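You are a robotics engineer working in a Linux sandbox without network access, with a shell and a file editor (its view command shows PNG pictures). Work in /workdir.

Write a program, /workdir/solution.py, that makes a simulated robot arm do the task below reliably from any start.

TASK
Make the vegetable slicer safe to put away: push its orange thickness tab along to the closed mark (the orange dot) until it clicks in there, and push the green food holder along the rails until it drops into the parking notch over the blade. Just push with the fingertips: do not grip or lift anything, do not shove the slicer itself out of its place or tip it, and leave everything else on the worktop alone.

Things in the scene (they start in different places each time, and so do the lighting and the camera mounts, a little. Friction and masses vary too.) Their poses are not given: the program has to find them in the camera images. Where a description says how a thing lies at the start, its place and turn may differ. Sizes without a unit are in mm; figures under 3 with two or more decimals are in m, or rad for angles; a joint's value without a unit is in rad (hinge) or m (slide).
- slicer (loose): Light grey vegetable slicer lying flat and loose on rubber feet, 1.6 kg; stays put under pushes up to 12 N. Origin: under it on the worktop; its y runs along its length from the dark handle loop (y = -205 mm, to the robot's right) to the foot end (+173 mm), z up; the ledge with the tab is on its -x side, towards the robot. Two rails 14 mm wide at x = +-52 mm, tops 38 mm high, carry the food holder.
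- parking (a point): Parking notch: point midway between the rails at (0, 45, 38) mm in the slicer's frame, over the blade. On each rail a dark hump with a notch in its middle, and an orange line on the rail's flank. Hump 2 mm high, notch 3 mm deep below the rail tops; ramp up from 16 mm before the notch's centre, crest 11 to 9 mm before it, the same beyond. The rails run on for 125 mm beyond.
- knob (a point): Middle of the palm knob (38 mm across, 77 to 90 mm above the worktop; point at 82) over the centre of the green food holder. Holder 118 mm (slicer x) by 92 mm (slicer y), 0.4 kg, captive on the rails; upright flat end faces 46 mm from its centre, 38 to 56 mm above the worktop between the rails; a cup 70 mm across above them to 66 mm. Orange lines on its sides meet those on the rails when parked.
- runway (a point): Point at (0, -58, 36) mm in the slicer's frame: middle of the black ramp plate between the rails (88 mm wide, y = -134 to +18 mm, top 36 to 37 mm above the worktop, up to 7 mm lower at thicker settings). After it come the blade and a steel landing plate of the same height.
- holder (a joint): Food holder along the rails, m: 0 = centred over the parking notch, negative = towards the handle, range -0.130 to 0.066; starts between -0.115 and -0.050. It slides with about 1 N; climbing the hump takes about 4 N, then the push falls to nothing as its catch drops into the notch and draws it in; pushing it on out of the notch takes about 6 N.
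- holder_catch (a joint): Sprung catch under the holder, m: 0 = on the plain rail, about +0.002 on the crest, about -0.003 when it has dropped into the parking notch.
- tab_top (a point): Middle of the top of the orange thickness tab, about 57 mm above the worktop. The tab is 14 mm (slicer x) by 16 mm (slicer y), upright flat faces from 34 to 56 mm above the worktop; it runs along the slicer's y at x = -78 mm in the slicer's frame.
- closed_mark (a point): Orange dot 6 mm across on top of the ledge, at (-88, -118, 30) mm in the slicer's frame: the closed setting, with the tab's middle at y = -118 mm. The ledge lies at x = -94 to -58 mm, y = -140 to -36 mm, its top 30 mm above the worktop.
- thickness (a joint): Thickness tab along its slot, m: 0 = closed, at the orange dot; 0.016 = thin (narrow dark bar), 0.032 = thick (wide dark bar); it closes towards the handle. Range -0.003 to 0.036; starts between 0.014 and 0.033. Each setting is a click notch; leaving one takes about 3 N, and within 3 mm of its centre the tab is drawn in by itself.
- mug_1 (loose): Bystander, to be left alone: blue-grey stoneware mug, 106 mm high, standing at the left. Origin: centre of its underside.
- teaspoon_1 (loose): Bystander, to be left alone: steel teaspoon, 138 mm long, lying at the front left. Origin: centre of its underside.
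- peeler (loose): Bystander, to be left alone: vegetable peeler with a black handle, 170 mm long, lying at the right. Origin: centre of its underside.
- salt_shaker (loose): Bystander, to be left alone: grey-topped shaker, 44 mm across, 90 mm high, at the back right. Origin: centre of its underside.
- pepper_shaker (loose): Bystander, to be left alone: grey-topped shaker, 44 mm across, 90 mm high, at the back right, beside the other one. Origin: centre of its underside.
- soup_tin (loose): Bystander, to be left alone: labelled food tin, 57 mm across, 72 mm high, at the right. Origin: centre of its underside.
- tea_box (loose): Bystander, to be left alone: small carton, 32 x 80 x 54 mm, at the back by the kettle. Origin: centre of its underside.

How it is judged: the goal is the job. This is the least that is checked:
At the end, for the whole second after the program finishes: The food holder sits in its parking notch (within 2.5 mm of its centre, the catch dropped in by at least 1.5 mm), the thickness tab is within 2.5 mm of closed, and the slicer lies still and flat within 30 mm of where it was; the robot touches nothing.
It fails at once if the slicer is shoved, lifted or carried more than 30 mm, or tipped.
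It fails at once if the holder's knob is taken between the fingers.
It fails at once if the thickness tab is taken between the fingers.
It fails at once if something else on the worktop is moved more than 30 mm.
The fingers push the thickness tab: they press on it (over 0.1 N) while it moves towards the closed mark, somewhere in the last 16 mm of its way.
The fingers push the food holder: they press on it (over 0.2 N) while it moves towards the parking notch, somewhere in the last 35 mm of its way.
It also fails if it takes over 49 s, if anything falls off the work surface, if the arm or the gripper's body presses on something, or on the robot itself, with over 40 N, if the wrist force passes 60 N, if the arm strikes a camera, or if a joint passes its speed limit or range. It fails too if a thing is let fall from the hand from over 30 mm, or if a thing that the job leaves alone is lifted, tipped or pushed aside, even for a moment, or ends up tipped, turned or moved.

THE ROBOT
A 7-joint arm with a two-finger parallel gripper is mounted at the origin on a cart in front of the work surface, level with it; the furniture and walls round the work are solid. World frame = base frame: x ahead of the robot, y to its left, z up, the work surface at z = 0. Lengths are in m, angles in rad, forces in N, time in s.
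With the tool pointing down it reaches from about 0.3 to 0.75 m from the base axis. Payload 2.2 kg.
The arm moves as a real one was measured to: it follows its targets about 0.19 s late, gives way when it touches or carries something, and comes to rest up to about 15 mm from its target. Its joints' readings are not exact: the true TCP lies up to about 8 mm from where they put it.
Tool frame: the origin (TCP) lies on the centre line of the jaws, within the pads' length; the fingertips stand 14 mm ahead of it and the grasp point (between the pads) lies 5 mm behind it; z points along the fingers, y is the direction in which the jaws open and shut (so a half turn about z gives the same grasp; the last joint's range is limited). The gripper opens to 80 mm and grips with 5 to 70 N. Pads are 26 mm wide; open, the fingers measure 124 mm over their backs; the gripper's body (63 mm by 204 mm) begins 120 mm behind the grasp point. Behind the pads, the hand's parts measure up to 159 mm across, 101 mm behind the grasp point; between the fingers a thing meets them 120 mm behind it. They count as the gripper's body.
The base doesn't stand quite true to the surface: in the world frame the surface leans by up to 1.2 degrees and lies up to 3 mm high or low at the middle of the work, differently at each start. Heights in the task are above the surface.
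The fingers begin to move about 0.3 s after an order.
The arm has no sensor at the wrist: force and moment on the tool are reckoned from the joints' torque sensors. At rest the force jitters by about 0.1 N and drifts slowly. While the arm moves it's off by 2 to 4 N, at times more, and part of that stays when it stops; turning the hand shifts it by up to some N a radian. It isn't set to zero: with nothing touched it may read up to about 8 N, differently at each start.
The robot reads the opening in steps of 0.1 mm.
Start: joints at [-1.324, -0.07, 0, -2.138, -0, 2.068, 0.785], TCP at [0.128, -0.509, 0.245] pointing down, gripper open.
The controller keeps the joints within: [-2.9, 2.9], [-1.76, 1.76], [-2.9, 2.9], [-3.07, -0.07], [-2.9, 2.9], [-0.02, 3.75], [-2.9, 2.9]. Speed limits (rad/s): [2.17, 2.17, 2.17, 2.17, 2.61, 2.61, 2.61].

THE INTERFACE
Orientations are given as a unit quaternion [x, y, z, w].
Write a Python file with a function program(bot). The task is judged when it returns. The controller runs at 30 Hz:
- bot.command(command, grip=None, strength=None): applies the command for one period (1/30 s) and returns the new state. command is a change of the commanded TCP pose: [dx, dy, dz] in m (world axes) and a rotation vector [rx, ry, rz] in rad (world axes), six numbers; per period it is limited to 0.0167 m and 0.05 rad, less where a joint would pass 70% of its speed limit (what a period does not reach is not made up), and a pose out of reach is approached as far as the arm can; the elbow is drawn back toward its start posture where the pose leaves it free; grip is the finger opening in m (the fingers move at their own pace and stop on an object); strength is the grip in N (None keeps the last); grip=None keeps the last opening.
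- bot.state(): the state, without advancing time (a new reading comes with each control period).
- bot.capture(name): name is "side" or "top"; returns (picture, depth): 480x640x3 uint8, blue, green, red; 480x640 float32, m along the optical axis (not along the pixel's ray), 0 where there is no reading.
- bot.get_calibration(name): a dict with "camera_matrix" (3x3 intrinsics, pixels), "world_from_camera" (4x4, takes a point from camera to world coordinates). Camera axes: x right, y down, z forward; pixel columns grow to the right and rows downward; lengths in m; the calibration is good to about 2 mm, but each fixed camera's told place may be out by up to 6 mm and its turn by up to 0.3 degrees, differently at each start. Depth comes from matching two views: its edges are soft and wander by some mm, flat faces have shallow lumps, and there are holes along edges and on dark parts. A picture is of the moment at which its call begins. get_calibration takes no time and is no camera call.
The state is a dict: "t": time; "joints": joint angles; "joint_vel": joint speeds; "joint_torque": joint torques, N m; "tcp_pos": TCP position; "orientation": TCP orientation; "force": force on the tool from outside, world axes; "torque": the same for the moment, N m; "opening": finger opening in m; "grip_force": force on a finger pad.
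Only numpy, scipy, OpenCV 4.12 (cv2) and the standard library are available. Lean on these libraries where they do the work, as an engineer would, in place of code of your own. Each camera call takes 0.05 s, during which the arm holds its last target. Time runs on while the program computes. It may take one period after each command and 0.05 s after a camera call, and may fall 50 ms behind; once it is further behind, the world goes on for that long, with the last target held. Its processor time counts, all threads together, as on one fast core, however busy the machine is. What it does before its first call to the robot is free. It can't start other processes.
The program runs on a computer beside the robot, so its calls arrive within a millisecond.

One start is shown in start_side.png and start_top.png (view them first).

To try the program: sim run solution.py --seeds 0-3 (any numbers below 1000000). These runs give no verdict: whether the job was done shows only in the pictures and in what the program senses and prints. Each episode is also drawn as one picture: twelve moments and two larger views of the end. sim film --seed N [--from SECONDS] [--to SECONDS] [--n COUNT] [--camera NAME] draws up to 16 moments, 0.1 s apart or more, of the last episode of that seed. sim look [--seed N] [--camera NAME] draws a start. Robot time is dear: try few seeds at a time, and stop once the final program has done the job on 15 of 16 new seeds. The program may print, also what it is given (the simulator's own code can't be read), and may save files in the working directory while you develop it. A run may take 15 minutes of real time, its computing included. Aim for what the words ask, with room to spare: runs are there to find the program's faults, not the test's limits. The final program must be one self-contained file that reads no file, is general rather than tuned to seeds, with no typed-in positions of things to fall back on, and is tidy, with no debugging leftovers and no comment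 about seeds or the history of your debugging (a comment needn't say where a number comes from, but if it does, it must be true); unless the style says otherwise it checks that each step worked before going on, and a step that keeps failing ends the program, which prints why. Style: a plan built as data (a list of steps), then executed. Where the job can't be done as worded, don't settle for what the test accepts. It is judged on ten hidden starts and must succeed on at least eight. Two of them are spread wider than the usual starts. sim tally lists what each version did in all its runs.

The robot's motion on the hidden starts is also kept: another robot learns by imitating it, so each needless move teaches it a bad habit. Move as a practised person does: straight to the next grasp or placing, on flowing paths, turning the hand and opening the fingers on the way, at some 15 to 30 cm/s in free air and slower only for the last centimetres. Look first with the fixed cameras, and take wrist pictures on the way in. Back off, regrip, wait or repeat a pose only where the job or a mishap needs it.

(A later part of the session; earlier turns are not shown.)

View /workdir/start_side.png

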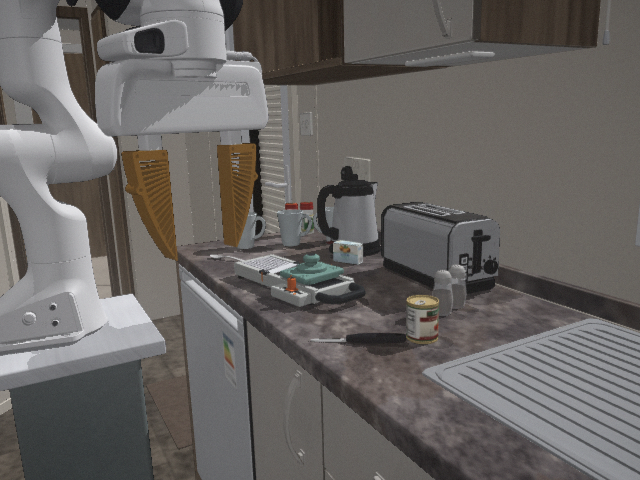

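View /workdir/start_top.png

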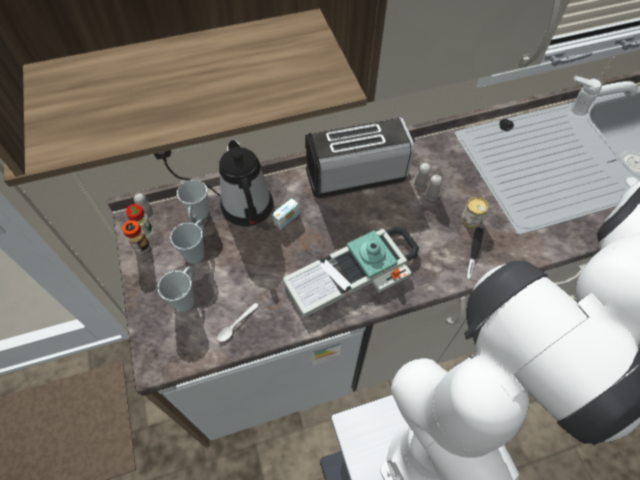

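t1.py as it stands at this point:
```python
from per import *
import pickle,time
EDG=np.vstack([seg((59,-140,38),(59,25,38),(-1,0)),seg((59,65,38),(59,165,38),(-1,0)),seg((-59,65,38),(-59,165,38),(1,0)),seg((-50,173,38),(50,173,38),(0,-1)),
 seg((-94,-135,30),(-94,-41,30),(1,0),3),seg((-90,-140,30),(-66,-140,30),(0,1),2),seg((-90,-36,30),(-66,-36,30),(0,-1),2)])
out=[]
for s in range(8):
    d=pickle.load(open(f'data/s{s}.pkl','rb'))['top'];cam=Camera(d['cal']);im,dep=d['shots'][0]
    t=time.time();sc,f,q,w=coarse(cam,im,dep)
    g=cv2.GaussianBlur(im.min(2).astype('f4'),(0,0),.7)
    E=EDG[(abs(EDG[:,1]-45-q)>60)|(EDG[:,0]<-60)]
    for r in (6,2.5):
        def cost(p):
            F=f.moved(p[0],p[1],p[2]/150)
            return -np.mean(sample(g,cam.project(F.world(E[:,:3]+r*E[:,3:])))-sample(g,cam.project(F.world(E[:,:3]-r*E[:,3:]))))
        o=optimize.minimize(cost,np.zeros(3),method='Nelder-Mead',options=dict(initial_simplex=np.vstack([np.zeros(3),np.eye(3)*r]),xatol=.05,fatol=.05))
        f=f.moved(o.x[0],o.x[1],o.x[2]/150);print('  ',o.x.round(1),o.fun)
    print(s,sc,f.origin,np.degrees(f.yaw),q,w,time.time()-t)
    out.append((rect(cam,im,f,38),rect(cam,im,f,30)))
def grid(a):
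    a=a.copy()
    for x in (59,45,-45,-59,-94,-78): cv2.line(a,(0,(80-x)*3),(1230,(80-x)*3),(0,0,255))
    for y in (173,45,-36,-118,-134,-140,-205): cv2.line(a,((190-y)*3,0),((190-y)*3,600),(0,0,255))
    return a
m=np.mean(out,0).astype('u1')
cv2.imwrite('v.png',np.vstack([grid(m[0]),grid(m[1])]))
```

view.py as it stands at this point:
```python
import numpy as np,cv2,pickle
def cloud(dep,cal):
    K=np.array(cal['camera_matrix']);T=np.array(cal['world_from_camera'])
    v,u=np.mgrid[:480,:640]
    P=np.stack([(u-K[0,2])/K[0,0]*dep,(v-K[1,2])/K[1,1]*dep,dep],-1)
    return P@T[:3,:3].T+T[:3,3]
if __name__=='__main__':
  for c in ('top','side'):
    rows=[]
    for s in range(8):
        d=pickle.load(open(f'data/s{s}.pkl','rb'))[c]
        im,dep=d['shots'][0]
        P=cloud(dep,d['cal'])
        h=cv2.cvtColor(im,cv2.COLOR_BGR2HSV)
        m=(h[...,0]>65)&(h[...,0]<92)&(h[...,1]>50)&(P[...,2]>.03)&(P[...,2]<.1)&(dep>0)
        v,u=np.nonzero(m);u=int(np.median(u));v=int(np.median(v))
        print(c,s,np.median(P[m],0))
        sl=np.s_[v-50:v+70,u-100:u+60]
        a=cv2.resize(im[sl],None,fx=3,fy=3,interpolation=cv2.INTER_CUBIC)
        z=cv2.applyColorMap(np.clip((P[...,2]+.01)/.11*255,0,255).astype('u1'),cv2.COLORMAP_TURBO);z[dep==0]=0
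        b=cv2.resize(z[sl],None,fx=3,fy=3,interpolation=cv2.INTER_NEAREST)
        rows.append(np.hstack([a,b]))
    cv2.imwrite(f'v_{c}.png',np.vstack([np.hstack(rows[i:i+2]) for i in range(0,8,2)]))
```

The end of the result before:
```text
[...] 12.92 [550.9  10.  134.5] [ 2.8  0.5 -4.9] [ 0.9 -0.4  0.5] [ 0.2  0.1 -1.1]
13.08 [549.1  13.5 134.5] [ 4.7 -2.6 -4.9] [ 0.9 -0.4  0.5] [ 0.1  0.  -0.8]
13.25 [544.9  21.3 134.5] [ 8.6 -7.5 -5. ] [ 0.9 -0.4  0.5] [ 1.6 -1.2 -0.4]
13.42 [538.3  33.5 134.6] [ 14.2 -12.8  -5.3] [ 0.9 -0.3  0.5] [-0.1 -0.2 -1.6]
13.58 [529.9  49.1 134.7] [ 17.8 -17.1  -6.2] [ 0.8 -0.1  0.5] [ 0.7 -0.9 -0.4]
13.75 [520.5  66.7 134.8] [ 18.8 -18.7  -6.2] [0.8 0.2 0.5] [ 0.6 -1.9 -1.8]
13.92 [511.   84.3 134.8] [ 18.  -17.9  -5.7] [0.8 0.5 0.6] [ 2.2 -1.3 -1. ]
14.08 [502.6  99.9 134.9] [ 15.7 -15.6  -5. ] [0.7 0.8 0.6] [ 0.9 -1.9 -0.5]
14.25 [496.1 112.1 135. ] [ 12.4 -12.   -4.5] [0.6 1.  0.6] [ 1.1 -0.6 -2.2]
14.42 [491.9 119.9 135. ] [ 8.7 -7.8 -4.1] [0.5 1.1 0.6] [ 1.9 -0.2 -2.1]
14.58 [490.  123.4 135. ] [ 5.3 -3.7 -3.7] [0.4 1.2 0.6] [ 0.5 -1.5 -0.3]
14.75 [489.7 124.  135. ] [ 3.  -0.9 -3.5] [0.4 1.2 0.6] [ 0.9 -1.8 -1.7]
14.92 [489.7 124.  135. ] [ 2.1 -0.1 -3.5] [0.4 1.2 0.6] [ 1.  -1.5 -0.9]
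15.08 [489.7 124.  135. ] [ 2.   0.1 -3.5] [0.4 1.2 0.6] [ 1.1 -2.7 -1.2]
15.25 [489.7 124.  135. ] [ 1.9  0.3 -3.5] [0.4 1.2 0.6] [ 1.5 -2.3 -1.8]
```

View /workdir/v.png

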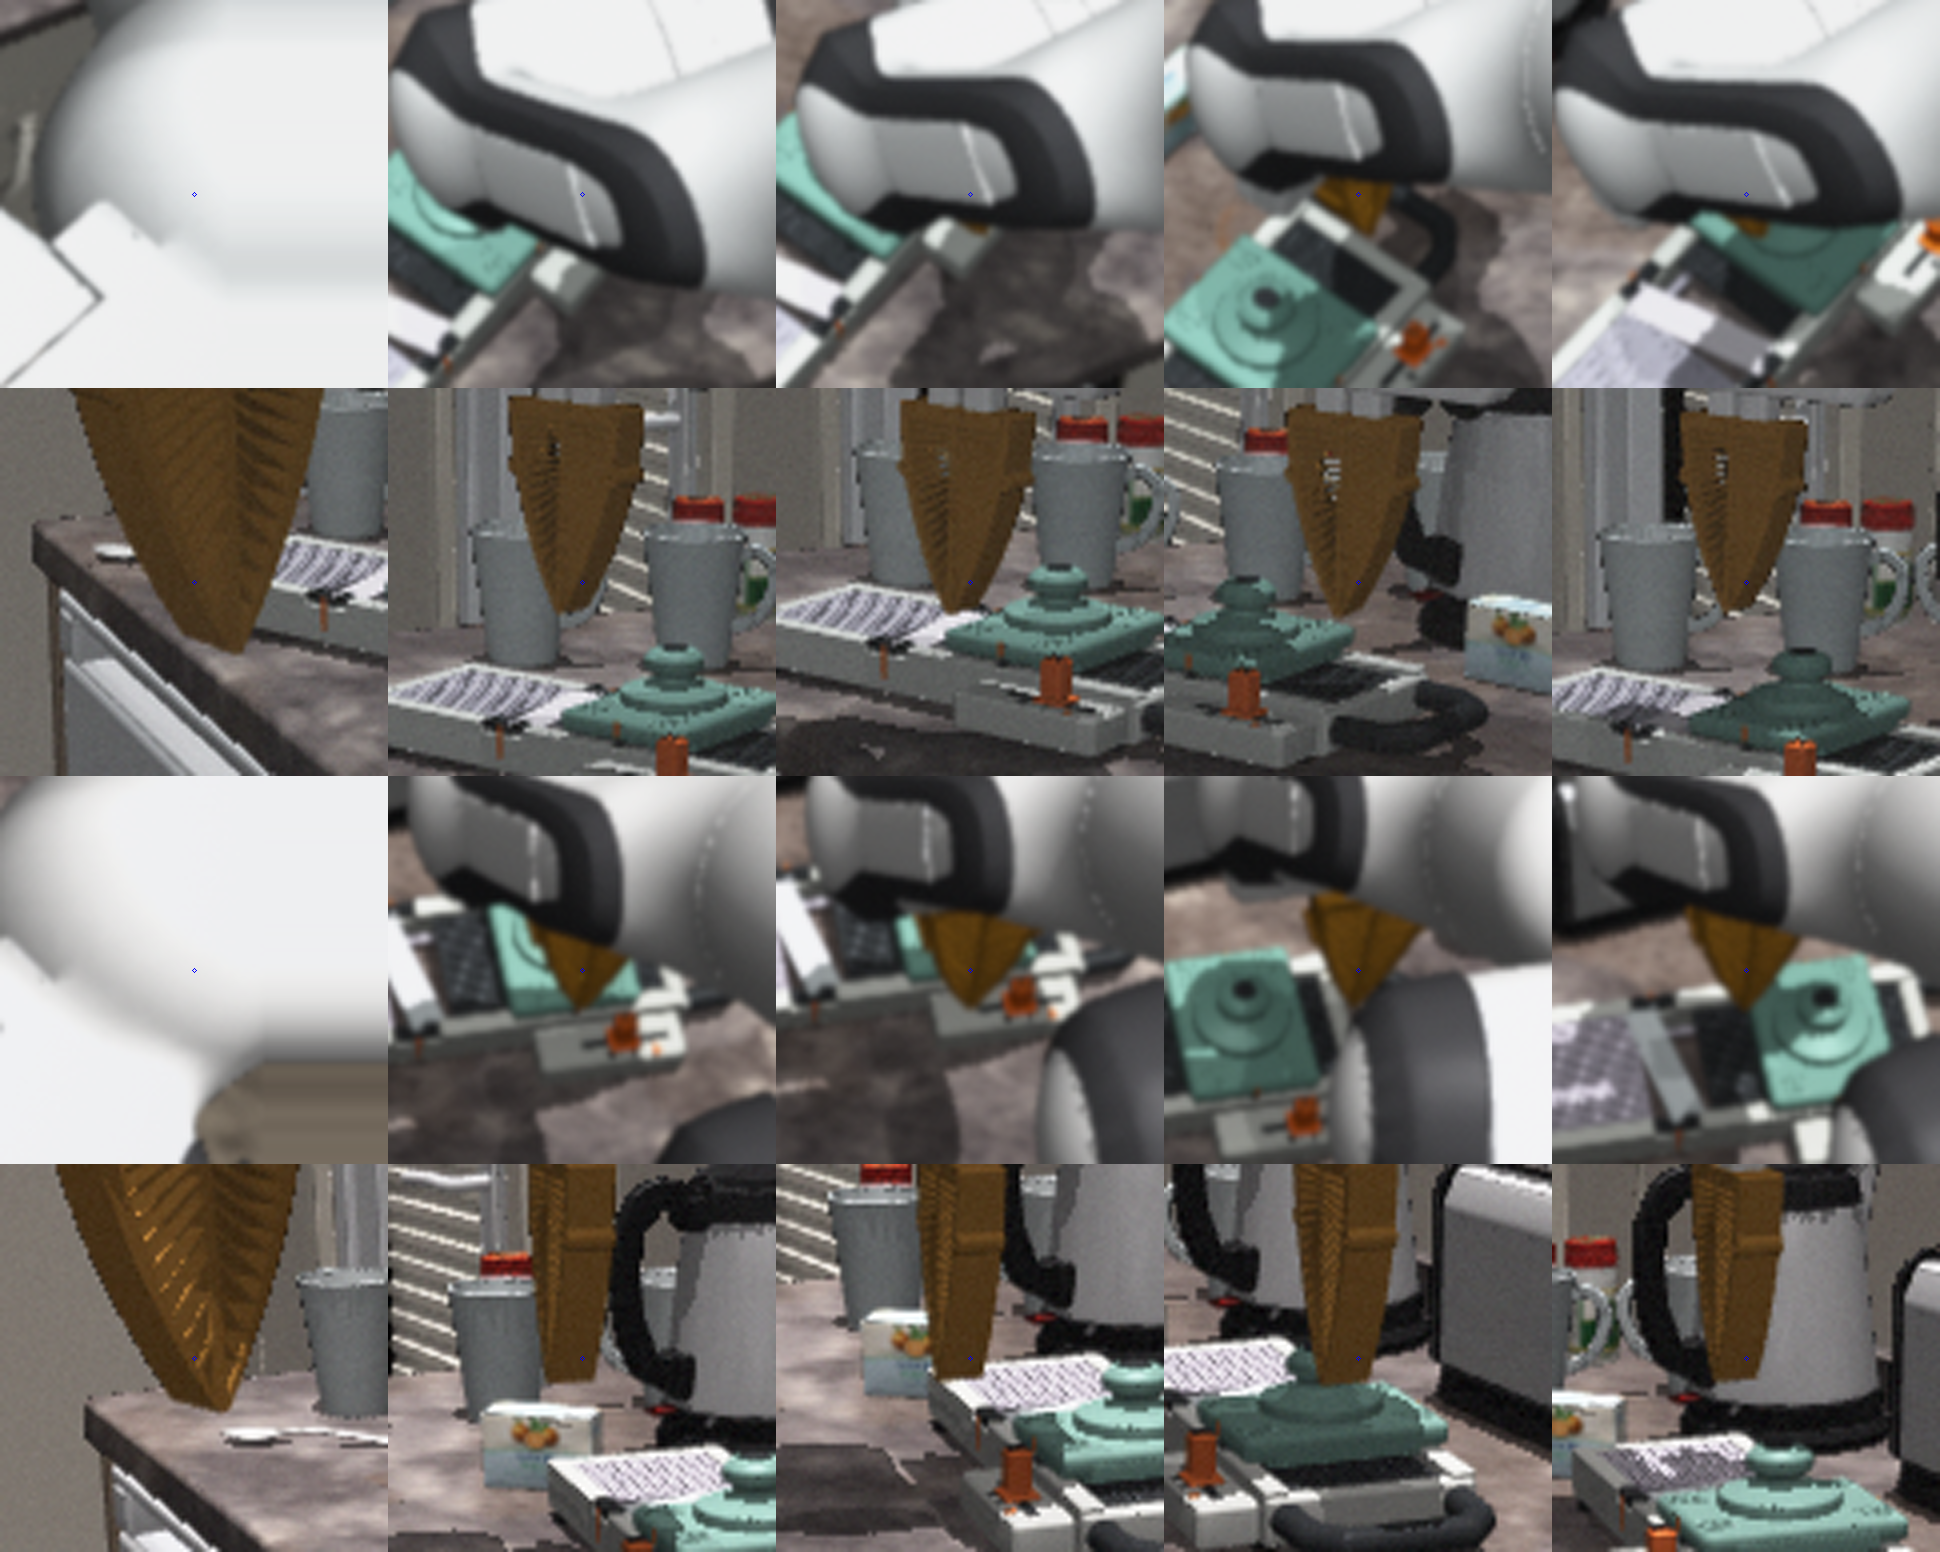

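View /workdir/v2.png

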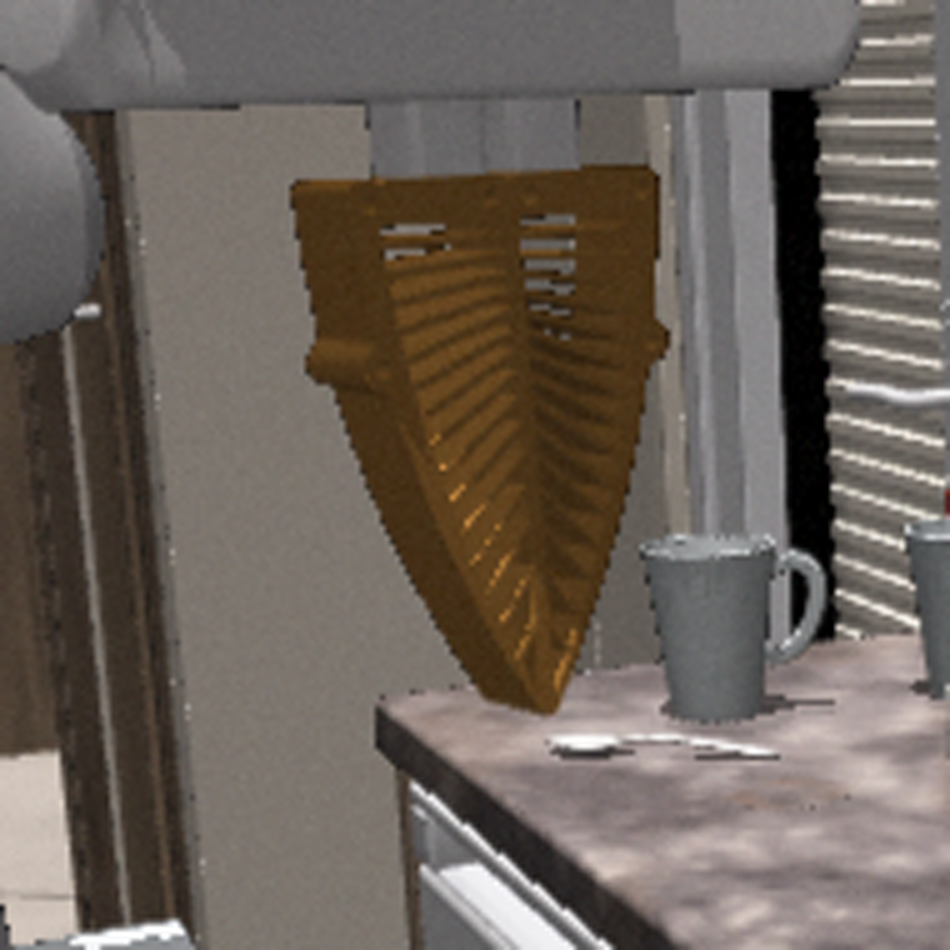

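```bash
cd /workdir; cat > head.py <<'E'
"""Make the vegetable slicer safe: close its thickness tab, then park its food holder.

Lengths are in mm. Positions are in the slicer's frame unless they are called "world".
"""
import itertools
from dataclasses import dataclass
from typing import Callable

import cv2
import numpy as np
from scipy import interpolate, ndimage, optimize
from scipy.spatial import ConvexHull
from scipy.spatial.transform import Rotation

cv2.setNumThreads(1)

DT = 1 / 30
X, Y, Z = np.eye(3)


class StepFailed(Exception):
    """A step did not have its intended result."""


# ---------------------------------------------------------------- shapes

def box(half_x, half_y, bottom, top):
    return np.array(list(itertools.product((-half_x, half_x), (-half_y, half_y), (bottom, top))), float)


def cylinder(radius, bottom, top):
    angles = np.linspace(0, 2 * np.pi, 16, endpoint=False)
    return np.array([(radius * np.cos(a), radius * np.sin(a), z) for a in angles for z in (bottom, top)])


def edge(start, end, height, inward, count):
    """Points along an edge of a light top face, each with the direction into that face."""
    return [(*point, height, *inward) for point in np.linspace(start, end, count)]


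@dataclass(frozen=True, eq=False)
class Part:
    """Something of one colour, modelled as a union of convex solids."""
    name: str
    hsv_range: tuple
    solids: tuple
    home: tuple = (0, 0, 0)  # where its origin lies when its slide is at zero


FINGER_PROFILE = np.array([(0, 2), (15, 9), (30, 15.5), (50, 23), (75, 30)])  # above tip, half thickness
FINGERS = Part("fingertips", ((14, 150, 30), (26, 255, 255)),
               (np.vstack([box(13, half, z, z) for z, half in FINGER_PROFILE]),))
TAB = Part("thickness tab", ((3, 135, 60), (13, 255, 255)), (box(7, 8, 30, 56.5),), (-78, -118, 0))
HOLDER = Part("food holder", ((62, 40, 30), (92, 255, 255)),
              (box(59, 46, 38, 56), cylinder(35, 56, 66), cylinder(14, 66, 90), cylinder(19, 78, 86)),
              (0, 45, 0))

SLICER_EDGES = np.array(
    edge((59, -140), (59, 25), 38, -X, 34) + edge((59, 65), (59, 165), 38, -X, 20)
    + edge((-59, 65), (-59, 165), 38, X, 20) + edge((-50, 173), (50, 173), 38, -Y, 20)
    + edge((-50, -146), (50, -146), 38, Y, 20) + edge((-94, -135), (-94, -41), 30, X, 30)
    + edge((-90, -140), (-66, -140), 30, Y, 10) + edge((-90, -36), (-66, -36), 30, -Y, 10))


class Frame:
    """A frame lying on the worktop."""

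    def __init__(self, origin, up, yaw):
        y_axis = np.cross(up, [np.cos(yaw), np.sin(yaw), 0])
        y_axis /= np.linalg.norm(y_axis)
        self.origin, self.up, self.yaw = origin, up, yaw
        self.axes = np.column_stack([np.cross(y_axis, up), y_axis, up])

    def world(self, points):
        return self.origin + np.asarray(points) @ self.axes.T

    def local(self, points):
        return (points - self.origin) @ self.axes

    def moved(self, dx, dy, turn):
        return Frame(self.world([dx, dy, 0]), self.up, self.yaw + turn)


# ---------------------------------------------------------------- vision

def sample(image, pixels):
    return ndimage.map_coordinates(image, [pixels[..., 1], pixels[..., 0]], float, order=1, mode="nearest")


class View:
    """One picture from a fixed camera; `shift` corrects the camera's told place."""

    def __init__(self, bot, name, shift=0):
        calibration = bot.get_calibration(name)
        pose = np.array(calibration["world_from_camera"])
        self.position = 1000 * pose[:3, 3] + shift
        self.matrix = np.array(calibration["camera_matrix"]) @ pose[:3, :3].T
        self.picture, depth = bot.capture(name)
        self.depth = 1000 * depth
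        self.hsv = cv2.cvtColor(self.picture, cv2.COLOR_BGR2HSV)

    def project(self, world):
        scaled = (world - self.position) @ self.matrix.T
        return scaled[..., :2] / scaled[..., 2:]

    def rays(self, columns, rows):
        return np.stack([columns, rows, np.ones_like(rows)], -1) @ np.linalg.inv(self.matrix).T

    def mask(self, part):
        return cv2.inRange(self.hsv, *part.hsv_range)

    def outside(self, solids, pixels):
        """How many pixels each of `pixels` lies outside the silhouette of the world `solids`."""
        sides = [ConvexHull(self.project(solid)).equations for solid in solids]
        return np.min([(pixels @ side[:, :2].T + side[:, 2]).max(1) for side in sides], 0)

    def outline(self, part, solids, margin):
        """Sub-pixel outline of `part` within `margin` pixels of `solids`, less what the robot hides."""
        corners = self.project(np.vstack(solids))
        low = np.maximum(corners.min(0) - margin - 8, 0).astype(int)
        high = np.maximum(corners.max(0) + margin + 8, 0).astype(int)
        window = np.s_[low[1]:high[1], low[0]:high[0]]
        mask = self.mask(part)[window]
        if not mask.any():
            return np.empty((0, 2))
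        mask = cv2.morphologyEx(mask, cv2.MORPH_OPEN, np.ones((3, 3)))
        contours = cv2.findContours(mask, cv2.RETR_EXTERNAL, cv2.CHAIN_APPROX_NONE)[0]
        if not contours:
            return np.empty((0, 2))
        contour = max(contours, key=cv2.contourArea)
        blob = cv2.fillPoly(np.zeros(mask.shape), [contour], 1)

        distance = (solids[0].mean(0) - self.position) @ self.matrix[2]
        nearer = (self.depth[window] > 0) & (self.depth[window] < distance - 120)
        hidden = ndimage.maximum_filter(nearer, 11)
        if part is not FINGERS:
            fingers = cv2.erode(self.mask(FINGERS)[window], np.ones((5, 5)))
            hidden |= ndimage.maximum_filter(fingers > 0, 13)
        pixels = contour[:, 0]
        pixels = pixels[~hidden[pixels[:, 1], pixels[:, 0]]]

        # The share of the inner colour along a short line across the boundary places the edge.
        outward = -np.column_stack([sample(ndimage.gaussian_filter(blob, 1.5, order), pixels)
                                    for order in ((0, 1), (1, 0))])
        outward /= np.linalg.norm(outward, axis=1, keepdims=True) + 1e-9
        lines = low + pixels[:, None] + np.linspace(-1.5, 2.5, 9)[:, None] * outward[:, None]
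        colours = np.stack([sample(channel, lines) for channel in cv2.split(self.picture)], -1)
        colours -= colours[:, -1:]
        inner = colours[:, :1]
        share = np.clip((colours * inner).sum(-1) / ((inner ** 2).sum(-1) + 1), 0, 1)
        return lines[:, 0] + 0.5 * (share.sum(1, keepdims=True) - 0.5) * outward


def fit_outlines(sightings, spread, margin=10):
    """Fit parameters, expected at 0 +- `spread`, to outlines; returns them and their uncertainty.

    A sighting is (view, part, place), where place(points, parameters) takes the part to the world.
    """
    spread = np.array(spread, float)
    start = np.zeros_like(spread)
    seen = []
    for view, part, place in sightings:
        pixels = view.outline(part, [place(solid, start) for solid in part.solids], margin)
        if part is FINGERS:
            tip, upper = view.project(place(np.array([0 * Z, 50 * Z]), start))
            pixels = pixels[(pixels - upper) @ (tip - upper) > 0]
        if len(pixels) >= 10:
            seen.append((view, part, place, pixels))

    def residuals(parameters):
        misses = [view.outside([place(solid, parameters) for solid in part.solids], pixels)
                  for view, part, place, pixels in seen]
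        return np.concatenate(misses + [parameters / spread])

    rough = optimize.least_squares(residuals, start, loss="soft_l1", x_scale=spread, ftol=1e-2)
    fit = optimize.least_squares(residuals, rough.x, loss="cauchy", ftol=1e-3)
    information = fit.jac.T @ fit.jac + np.diag(0.1 / spread ** 2)
    return fit.x, np.minimum(np.sqrt(np.diag(np.linalg.inv(information))), spread)


def find_slicer(view):
    """The slicer's frame and the holder's rough setting, from the top view."""
    rows, columns = np.indices(view.depth.shape)
    cloud = view.position + view.rays(columns, rows) * view.depth[..., None]
    green = view.mask(HOLDER) * (abs(cloud[..., 2] - 65) < 45)
    count, labels, stats, centres = cv2.connectedComponentsWithStats(green)
    if count < 2 or stats[1:, cv2.CC_STAT_AREA].max() < 400:
        raise StepFailed("the green food holder is not in view")
    label = 1 + stats[1:, cv2.CC_STAT_AREA].argmax()
    holder = np.median(cloud[labels == label], 0)

    # Depth gives the worktop's lean; its height is known better than depth can tell.
    around = cloud[::3, ::3].reshape(-1, 3) - holder
    around = around[(np.hypot(around[:, 0], around[:, 1]) < 330) & (abs(around[:, 2] + 56) < 15)]
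    for tolerance in (10, 6, 4, 4):
        terms = np.column_stack([around[:, :2], np.ones(len(around))])
        plane = np.linalg.lstsq(terms, around[:, 2], rcond=None)[0]
        around = around[abs(terms @ plane - around[:, 2]) < tolerance]
    up = np.array([-plane[0], -plane[1], 1])
    up /= np.linalg.norm(up)
    height = (cloud - holder) @ up - plane[2]
    raised = cv2.blur(np.where((height > 18) & (height < 100), 1.0, -1.0), (3, 3))

    # Turn and slide the slicer's footprint under the holder until it covers what is raised.
    ray = view.rays(*centres[label])
    under_holder = view.position + ray * (47 - view.position[2]) / ray[2] - 47 * up
    x, y = np.mgrid[-115:90:10, -145:200:10].reshape(2, -1)
    footprint = np.where((abs(x) < 59) & (y < 173) | (abs(x + 76) < 18) & (abs(y + 88) < 52), 1, -1)
    settings = np.arange(-130, 67, 4)
    grids = np.column_stack([x, y, np.full_like(x, 27)]) - HOLDER.home - settings[:, None, None] * Y
    frames = [Frame(under_holder, up, yaw) for yaw in np.radians(np.arange(-75, 76, 3))]
    scores = np.array([sample(raised, view.project(f.world(grids))) @ footprint / len(x) for f in frames])
    if scores.max() < 0.55:
        raise StepFailed("nothing shaped like the slicer lies under the food holder")
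    best_frame, best_setting = np.unravel_index(scores.argmax(), scores.shape)
    setting = float(settings[best_setting])
    frame = frames[best_frame].moved(0, -HOLDER.home[1] - setting, 0)
    return snap_to_edges(view, frame, setting), setting


def snap_to_edges(view, frame, holder_setting):
    """Refine the slicer's frame on the edges of its light top faces."""
    light = cv2.GaussianBlur(np.minimum.reduce(cv2.split(view.picture)).astype(np.float32), (0, 0), 0.7)
    uncovered = (abs(SLICER_EDGES[:, 1] - HOLDER.home[1] - holder_setting) > 60) | (SLICER_EDGES[:, 0] < -60)
    points, inward = np.hsplit(SLICER_EDGES[uncovered], 2)
    units = np.array([1, 1, 1 / 150])

    def cost(change, base, reach):
        probes = base.moved(*change * units).world([points + reach * inward, points - reach * inward])
        inner, outer = sample(light, view.project(probes))
        return np.mean(outer - inner)

    for reach in (6, 2.5):
        options = dict(initial_simplex=reach * np.eye(4, 3, -1), xatol=0.1, fatol=0.1)
        fit = optimize.minimize(cost, np.zeros(3), (frame, reach), "Nelder-Mead", options=options)
        frame = frame.moved(*fit.x * units)
    return frame
E
cat > t3.py <<'E'
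from head import *
import head,pickle,time
np.set_printoptions(precision=1,suppress=True,linewidth=150)
class B:
    def __init__(s,cal,sh): s.cal,s.sh=cal,sh
    def get_calibration(s,n): return s.cal[n]
    def capture(s,n): return s.sh[n]
def draw(v,items,c,n=80,k=6):
    u=v.project(c).round();a=cv2.resize(cv2.getRectSubPix(v.picture,(n+1,n+1),tuple(u)),None,fx=k,fy=k,interpolation=cv2.INTER_NEAREST)
    m=lambda p:((p-u+n/2+.5)*k).astype('i4')
    for part,sol in items:
        for s in sol: cv2.polylines(a,[cv2.convexHull(m(v.project(s)))],True,(255,0,0))
        for p in m(v.outline(part,sol,10)): cv2.circle(a,tuple(map(int,p)),1,(0,255,255),-1)
    return a
def at(f,part,q): return lambda pts,p:f.world(pts+part.home+(q+p[0])*Y)
def setup(b):
    t=time.time();v=View(b,'top');f,q=find_slicer(v);t1=time.time()
    (dq,),sq=fit_outlines([(v,HOLDER,at(f,HOLDER,q))],[20]);q+=dq
    (dt,),st=fit_outlines([(v,TAB,at(f,TAB,20))],[20]);tb=20+dt
    sv=View(b,'side')
    sh,ss=fit_outlines([(sv,P,lambda pts,p,P=P,Q=Q:at(f,P,Q)(pts,[0])-p) for P,Q in ((TAB,tb),(HOLDER,q))],[8,8,8])
    print(f.origin,round(np.degrees(f.yaw),1),round(q,1),sq,round(tb,1),st,sh,ss,round(t1-t,3),round(time.time()-t1,3))
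    return v,f,q,tb,sh
if __name__=='__main__':
  R=[];S=[]
  for s in range(8):
    d=pickle.load(open(f'data/s{s}.pkl','rb'))
    for k in (1,0):
        b=B({c:d[c]['cal'] for c in ('top','side')},{c:d[c]['shots'][k] for c in ('top','side')})
        v,f,q,tb,sh=setup(b)
    it=[(P,[at(f,P,Q)(x,[0]) for x in P.solids]) for P,Q in ((TAB,tb),(HOLDER,q))]
    c=f.world([-20,q+35,50]);R.append(draw(v,it,c));S.append(draw(View(b,'side',sh),it,c))
  cv2.imwrite('v.png',np.vstack([np.hstack(x) for x in (R[:4],S[:4],R[4:],S[4:])]))
E
python3 t3.py
python3 - <<'E'
from view import *
for s in (0,5,3):
    d=pickle.load(open(f'data/s{s}.pkl','rb'))['side'];dep=d['shots'][0][1];P=cloud(dep,d['cal'])[dep>0]
    P=P[(P[:,0]>.58)&(P[:,0]<.8)&(abs(P[:,1])<.4)&(P[:,2]>.35)]
    print([(round(x,2),np.percentile(P[(P[:,0]>x)&(P[:,0]<x+.03),2],[1,20]).round(3)) for x in (.59,.62,.65,.68,.71)])
E
```

View /workdir/v.png

```text
[543.4 -73.8   0.2] -2.9 -62.2 [0.5] 32.4 [1.] [-24.1 -49.6  17.7] [4.4 7.7 2.4] 0.113 0.025
[543.5 -73.7   0.2] -2.9 -62.2 [0.5] 32.5 [1.] [-24.1 -50.   17.8] [4.5 7.9 2.4] 0.106 0.023
[553.6 180.3   0.3] 6.9 -94.1 [0.5] 24.3 [0.9] [-47.3 -64.6  26.7] [4.9 8.  3. ] 0.111 0.024
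[553.6 180.3   0.3] 6.9 -94.1 [0.5] 24.2 [0.9] [-46.4 -62.5  26.1] [4.9 8.  2.9] 0.105 0.022
[545.8  85.1   0.6] 0.5 -76.4 [0.5] 28.1 [1.] [-17.6 -48.8   8.6] [4.2 8.  2.3] 0.103 0.021
[545.9  85.1   0.6] 0.5 -76.4 [0.5] 28.1 [1.] [-16.9 -47.5   8.3] [4.1 8.  2.3] 0.103 0.021
[478.    6.8  -0.3] 18.2 -109.5 [0.8] 23.9 [1.1] [-34.5 -60.4  26.2] [4.3 8.  2.5] 0.104 0.023
[478.    6.9  -0.3] 18.2 -109.0 [0.6] 23.9 [1.1] [-33.8 -58.7  25.7] [4.4 8.  2.5] 0.105 0.023
[483.3 132.4   0.2] 28.2 -93.3 [0.7] 15.1 [1.9] [-35.1 -59.2  16.4] [4.9 8.  3.1] 0.105 0.024
[483.2 132.6   0.2] 28.3 -93.2 [0.7] 16.6 [2.8] [-37.5 -62.1  17.3] [5.  8.  3.1] 0.103 0.024
[587.5 -66.4   1.1] -12.8 -110.7 [0.6] 23.8 [1.1] [-32.3 -43.5  14.1] [4.3 7.1 2.2] 0.104 0.023
[587.5 -66.5   1.1] -12.8 -110.7 [0.6] 23.8 [1.1] [-30.8 -40.8  13.2] [4.  6.6 2.1] 0.104 0.025
[522.3  18.3  -0. ] -3.8 -49.4 [0.4] 27.0 [0.8] [-23.4 -50.5   9.4] [4.3 8.  2.6] 0.107 0.026
[522.3  18.4   0. ] -3.8 -49.5 [0.4] 26.6 [1.] [-22.2 -48.2   8.9] [4.3 8.  2.6] 0.106 0.024
[543.1 157.9   0.9] 0.1 -95.2 [0.5] 33.7 [0.9] [-21.2 -63.9  12.1] [4.7 8.  2.4] 0.103 0.024
[543.2 157.9   0.8] 0.1 -95.2 [0.5] 33.6 [0.9] [-22.7 -67.1  13. ] [4.8 8.  2.4] 0.106 0.024
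[(0.59, array([0.497, 0.507])), (0.62, array([0.491, 0.496])), (0.65, array([0.491, 0.494])), (0.68, array([0.487, 0.492])), (0.71, array([0.483, 0.486]))]
[(0.59, array([0.5 , 0.51])), (0.62, array([0.498, 0.5  ])), (0.65, array([0.498, 0.501])), (0.68, array([0.497, 0.5  ])), (0.71, array([0.49 , 0.493]))]
[(0.59, array([0.491, 0.502])), (0.62, array([0.489, 0.492])), (0.65, array([0.49 , 0.493])), (0.68, array([0.488, 0.491])), (0.71, array([0.487, 0.489]))]
```

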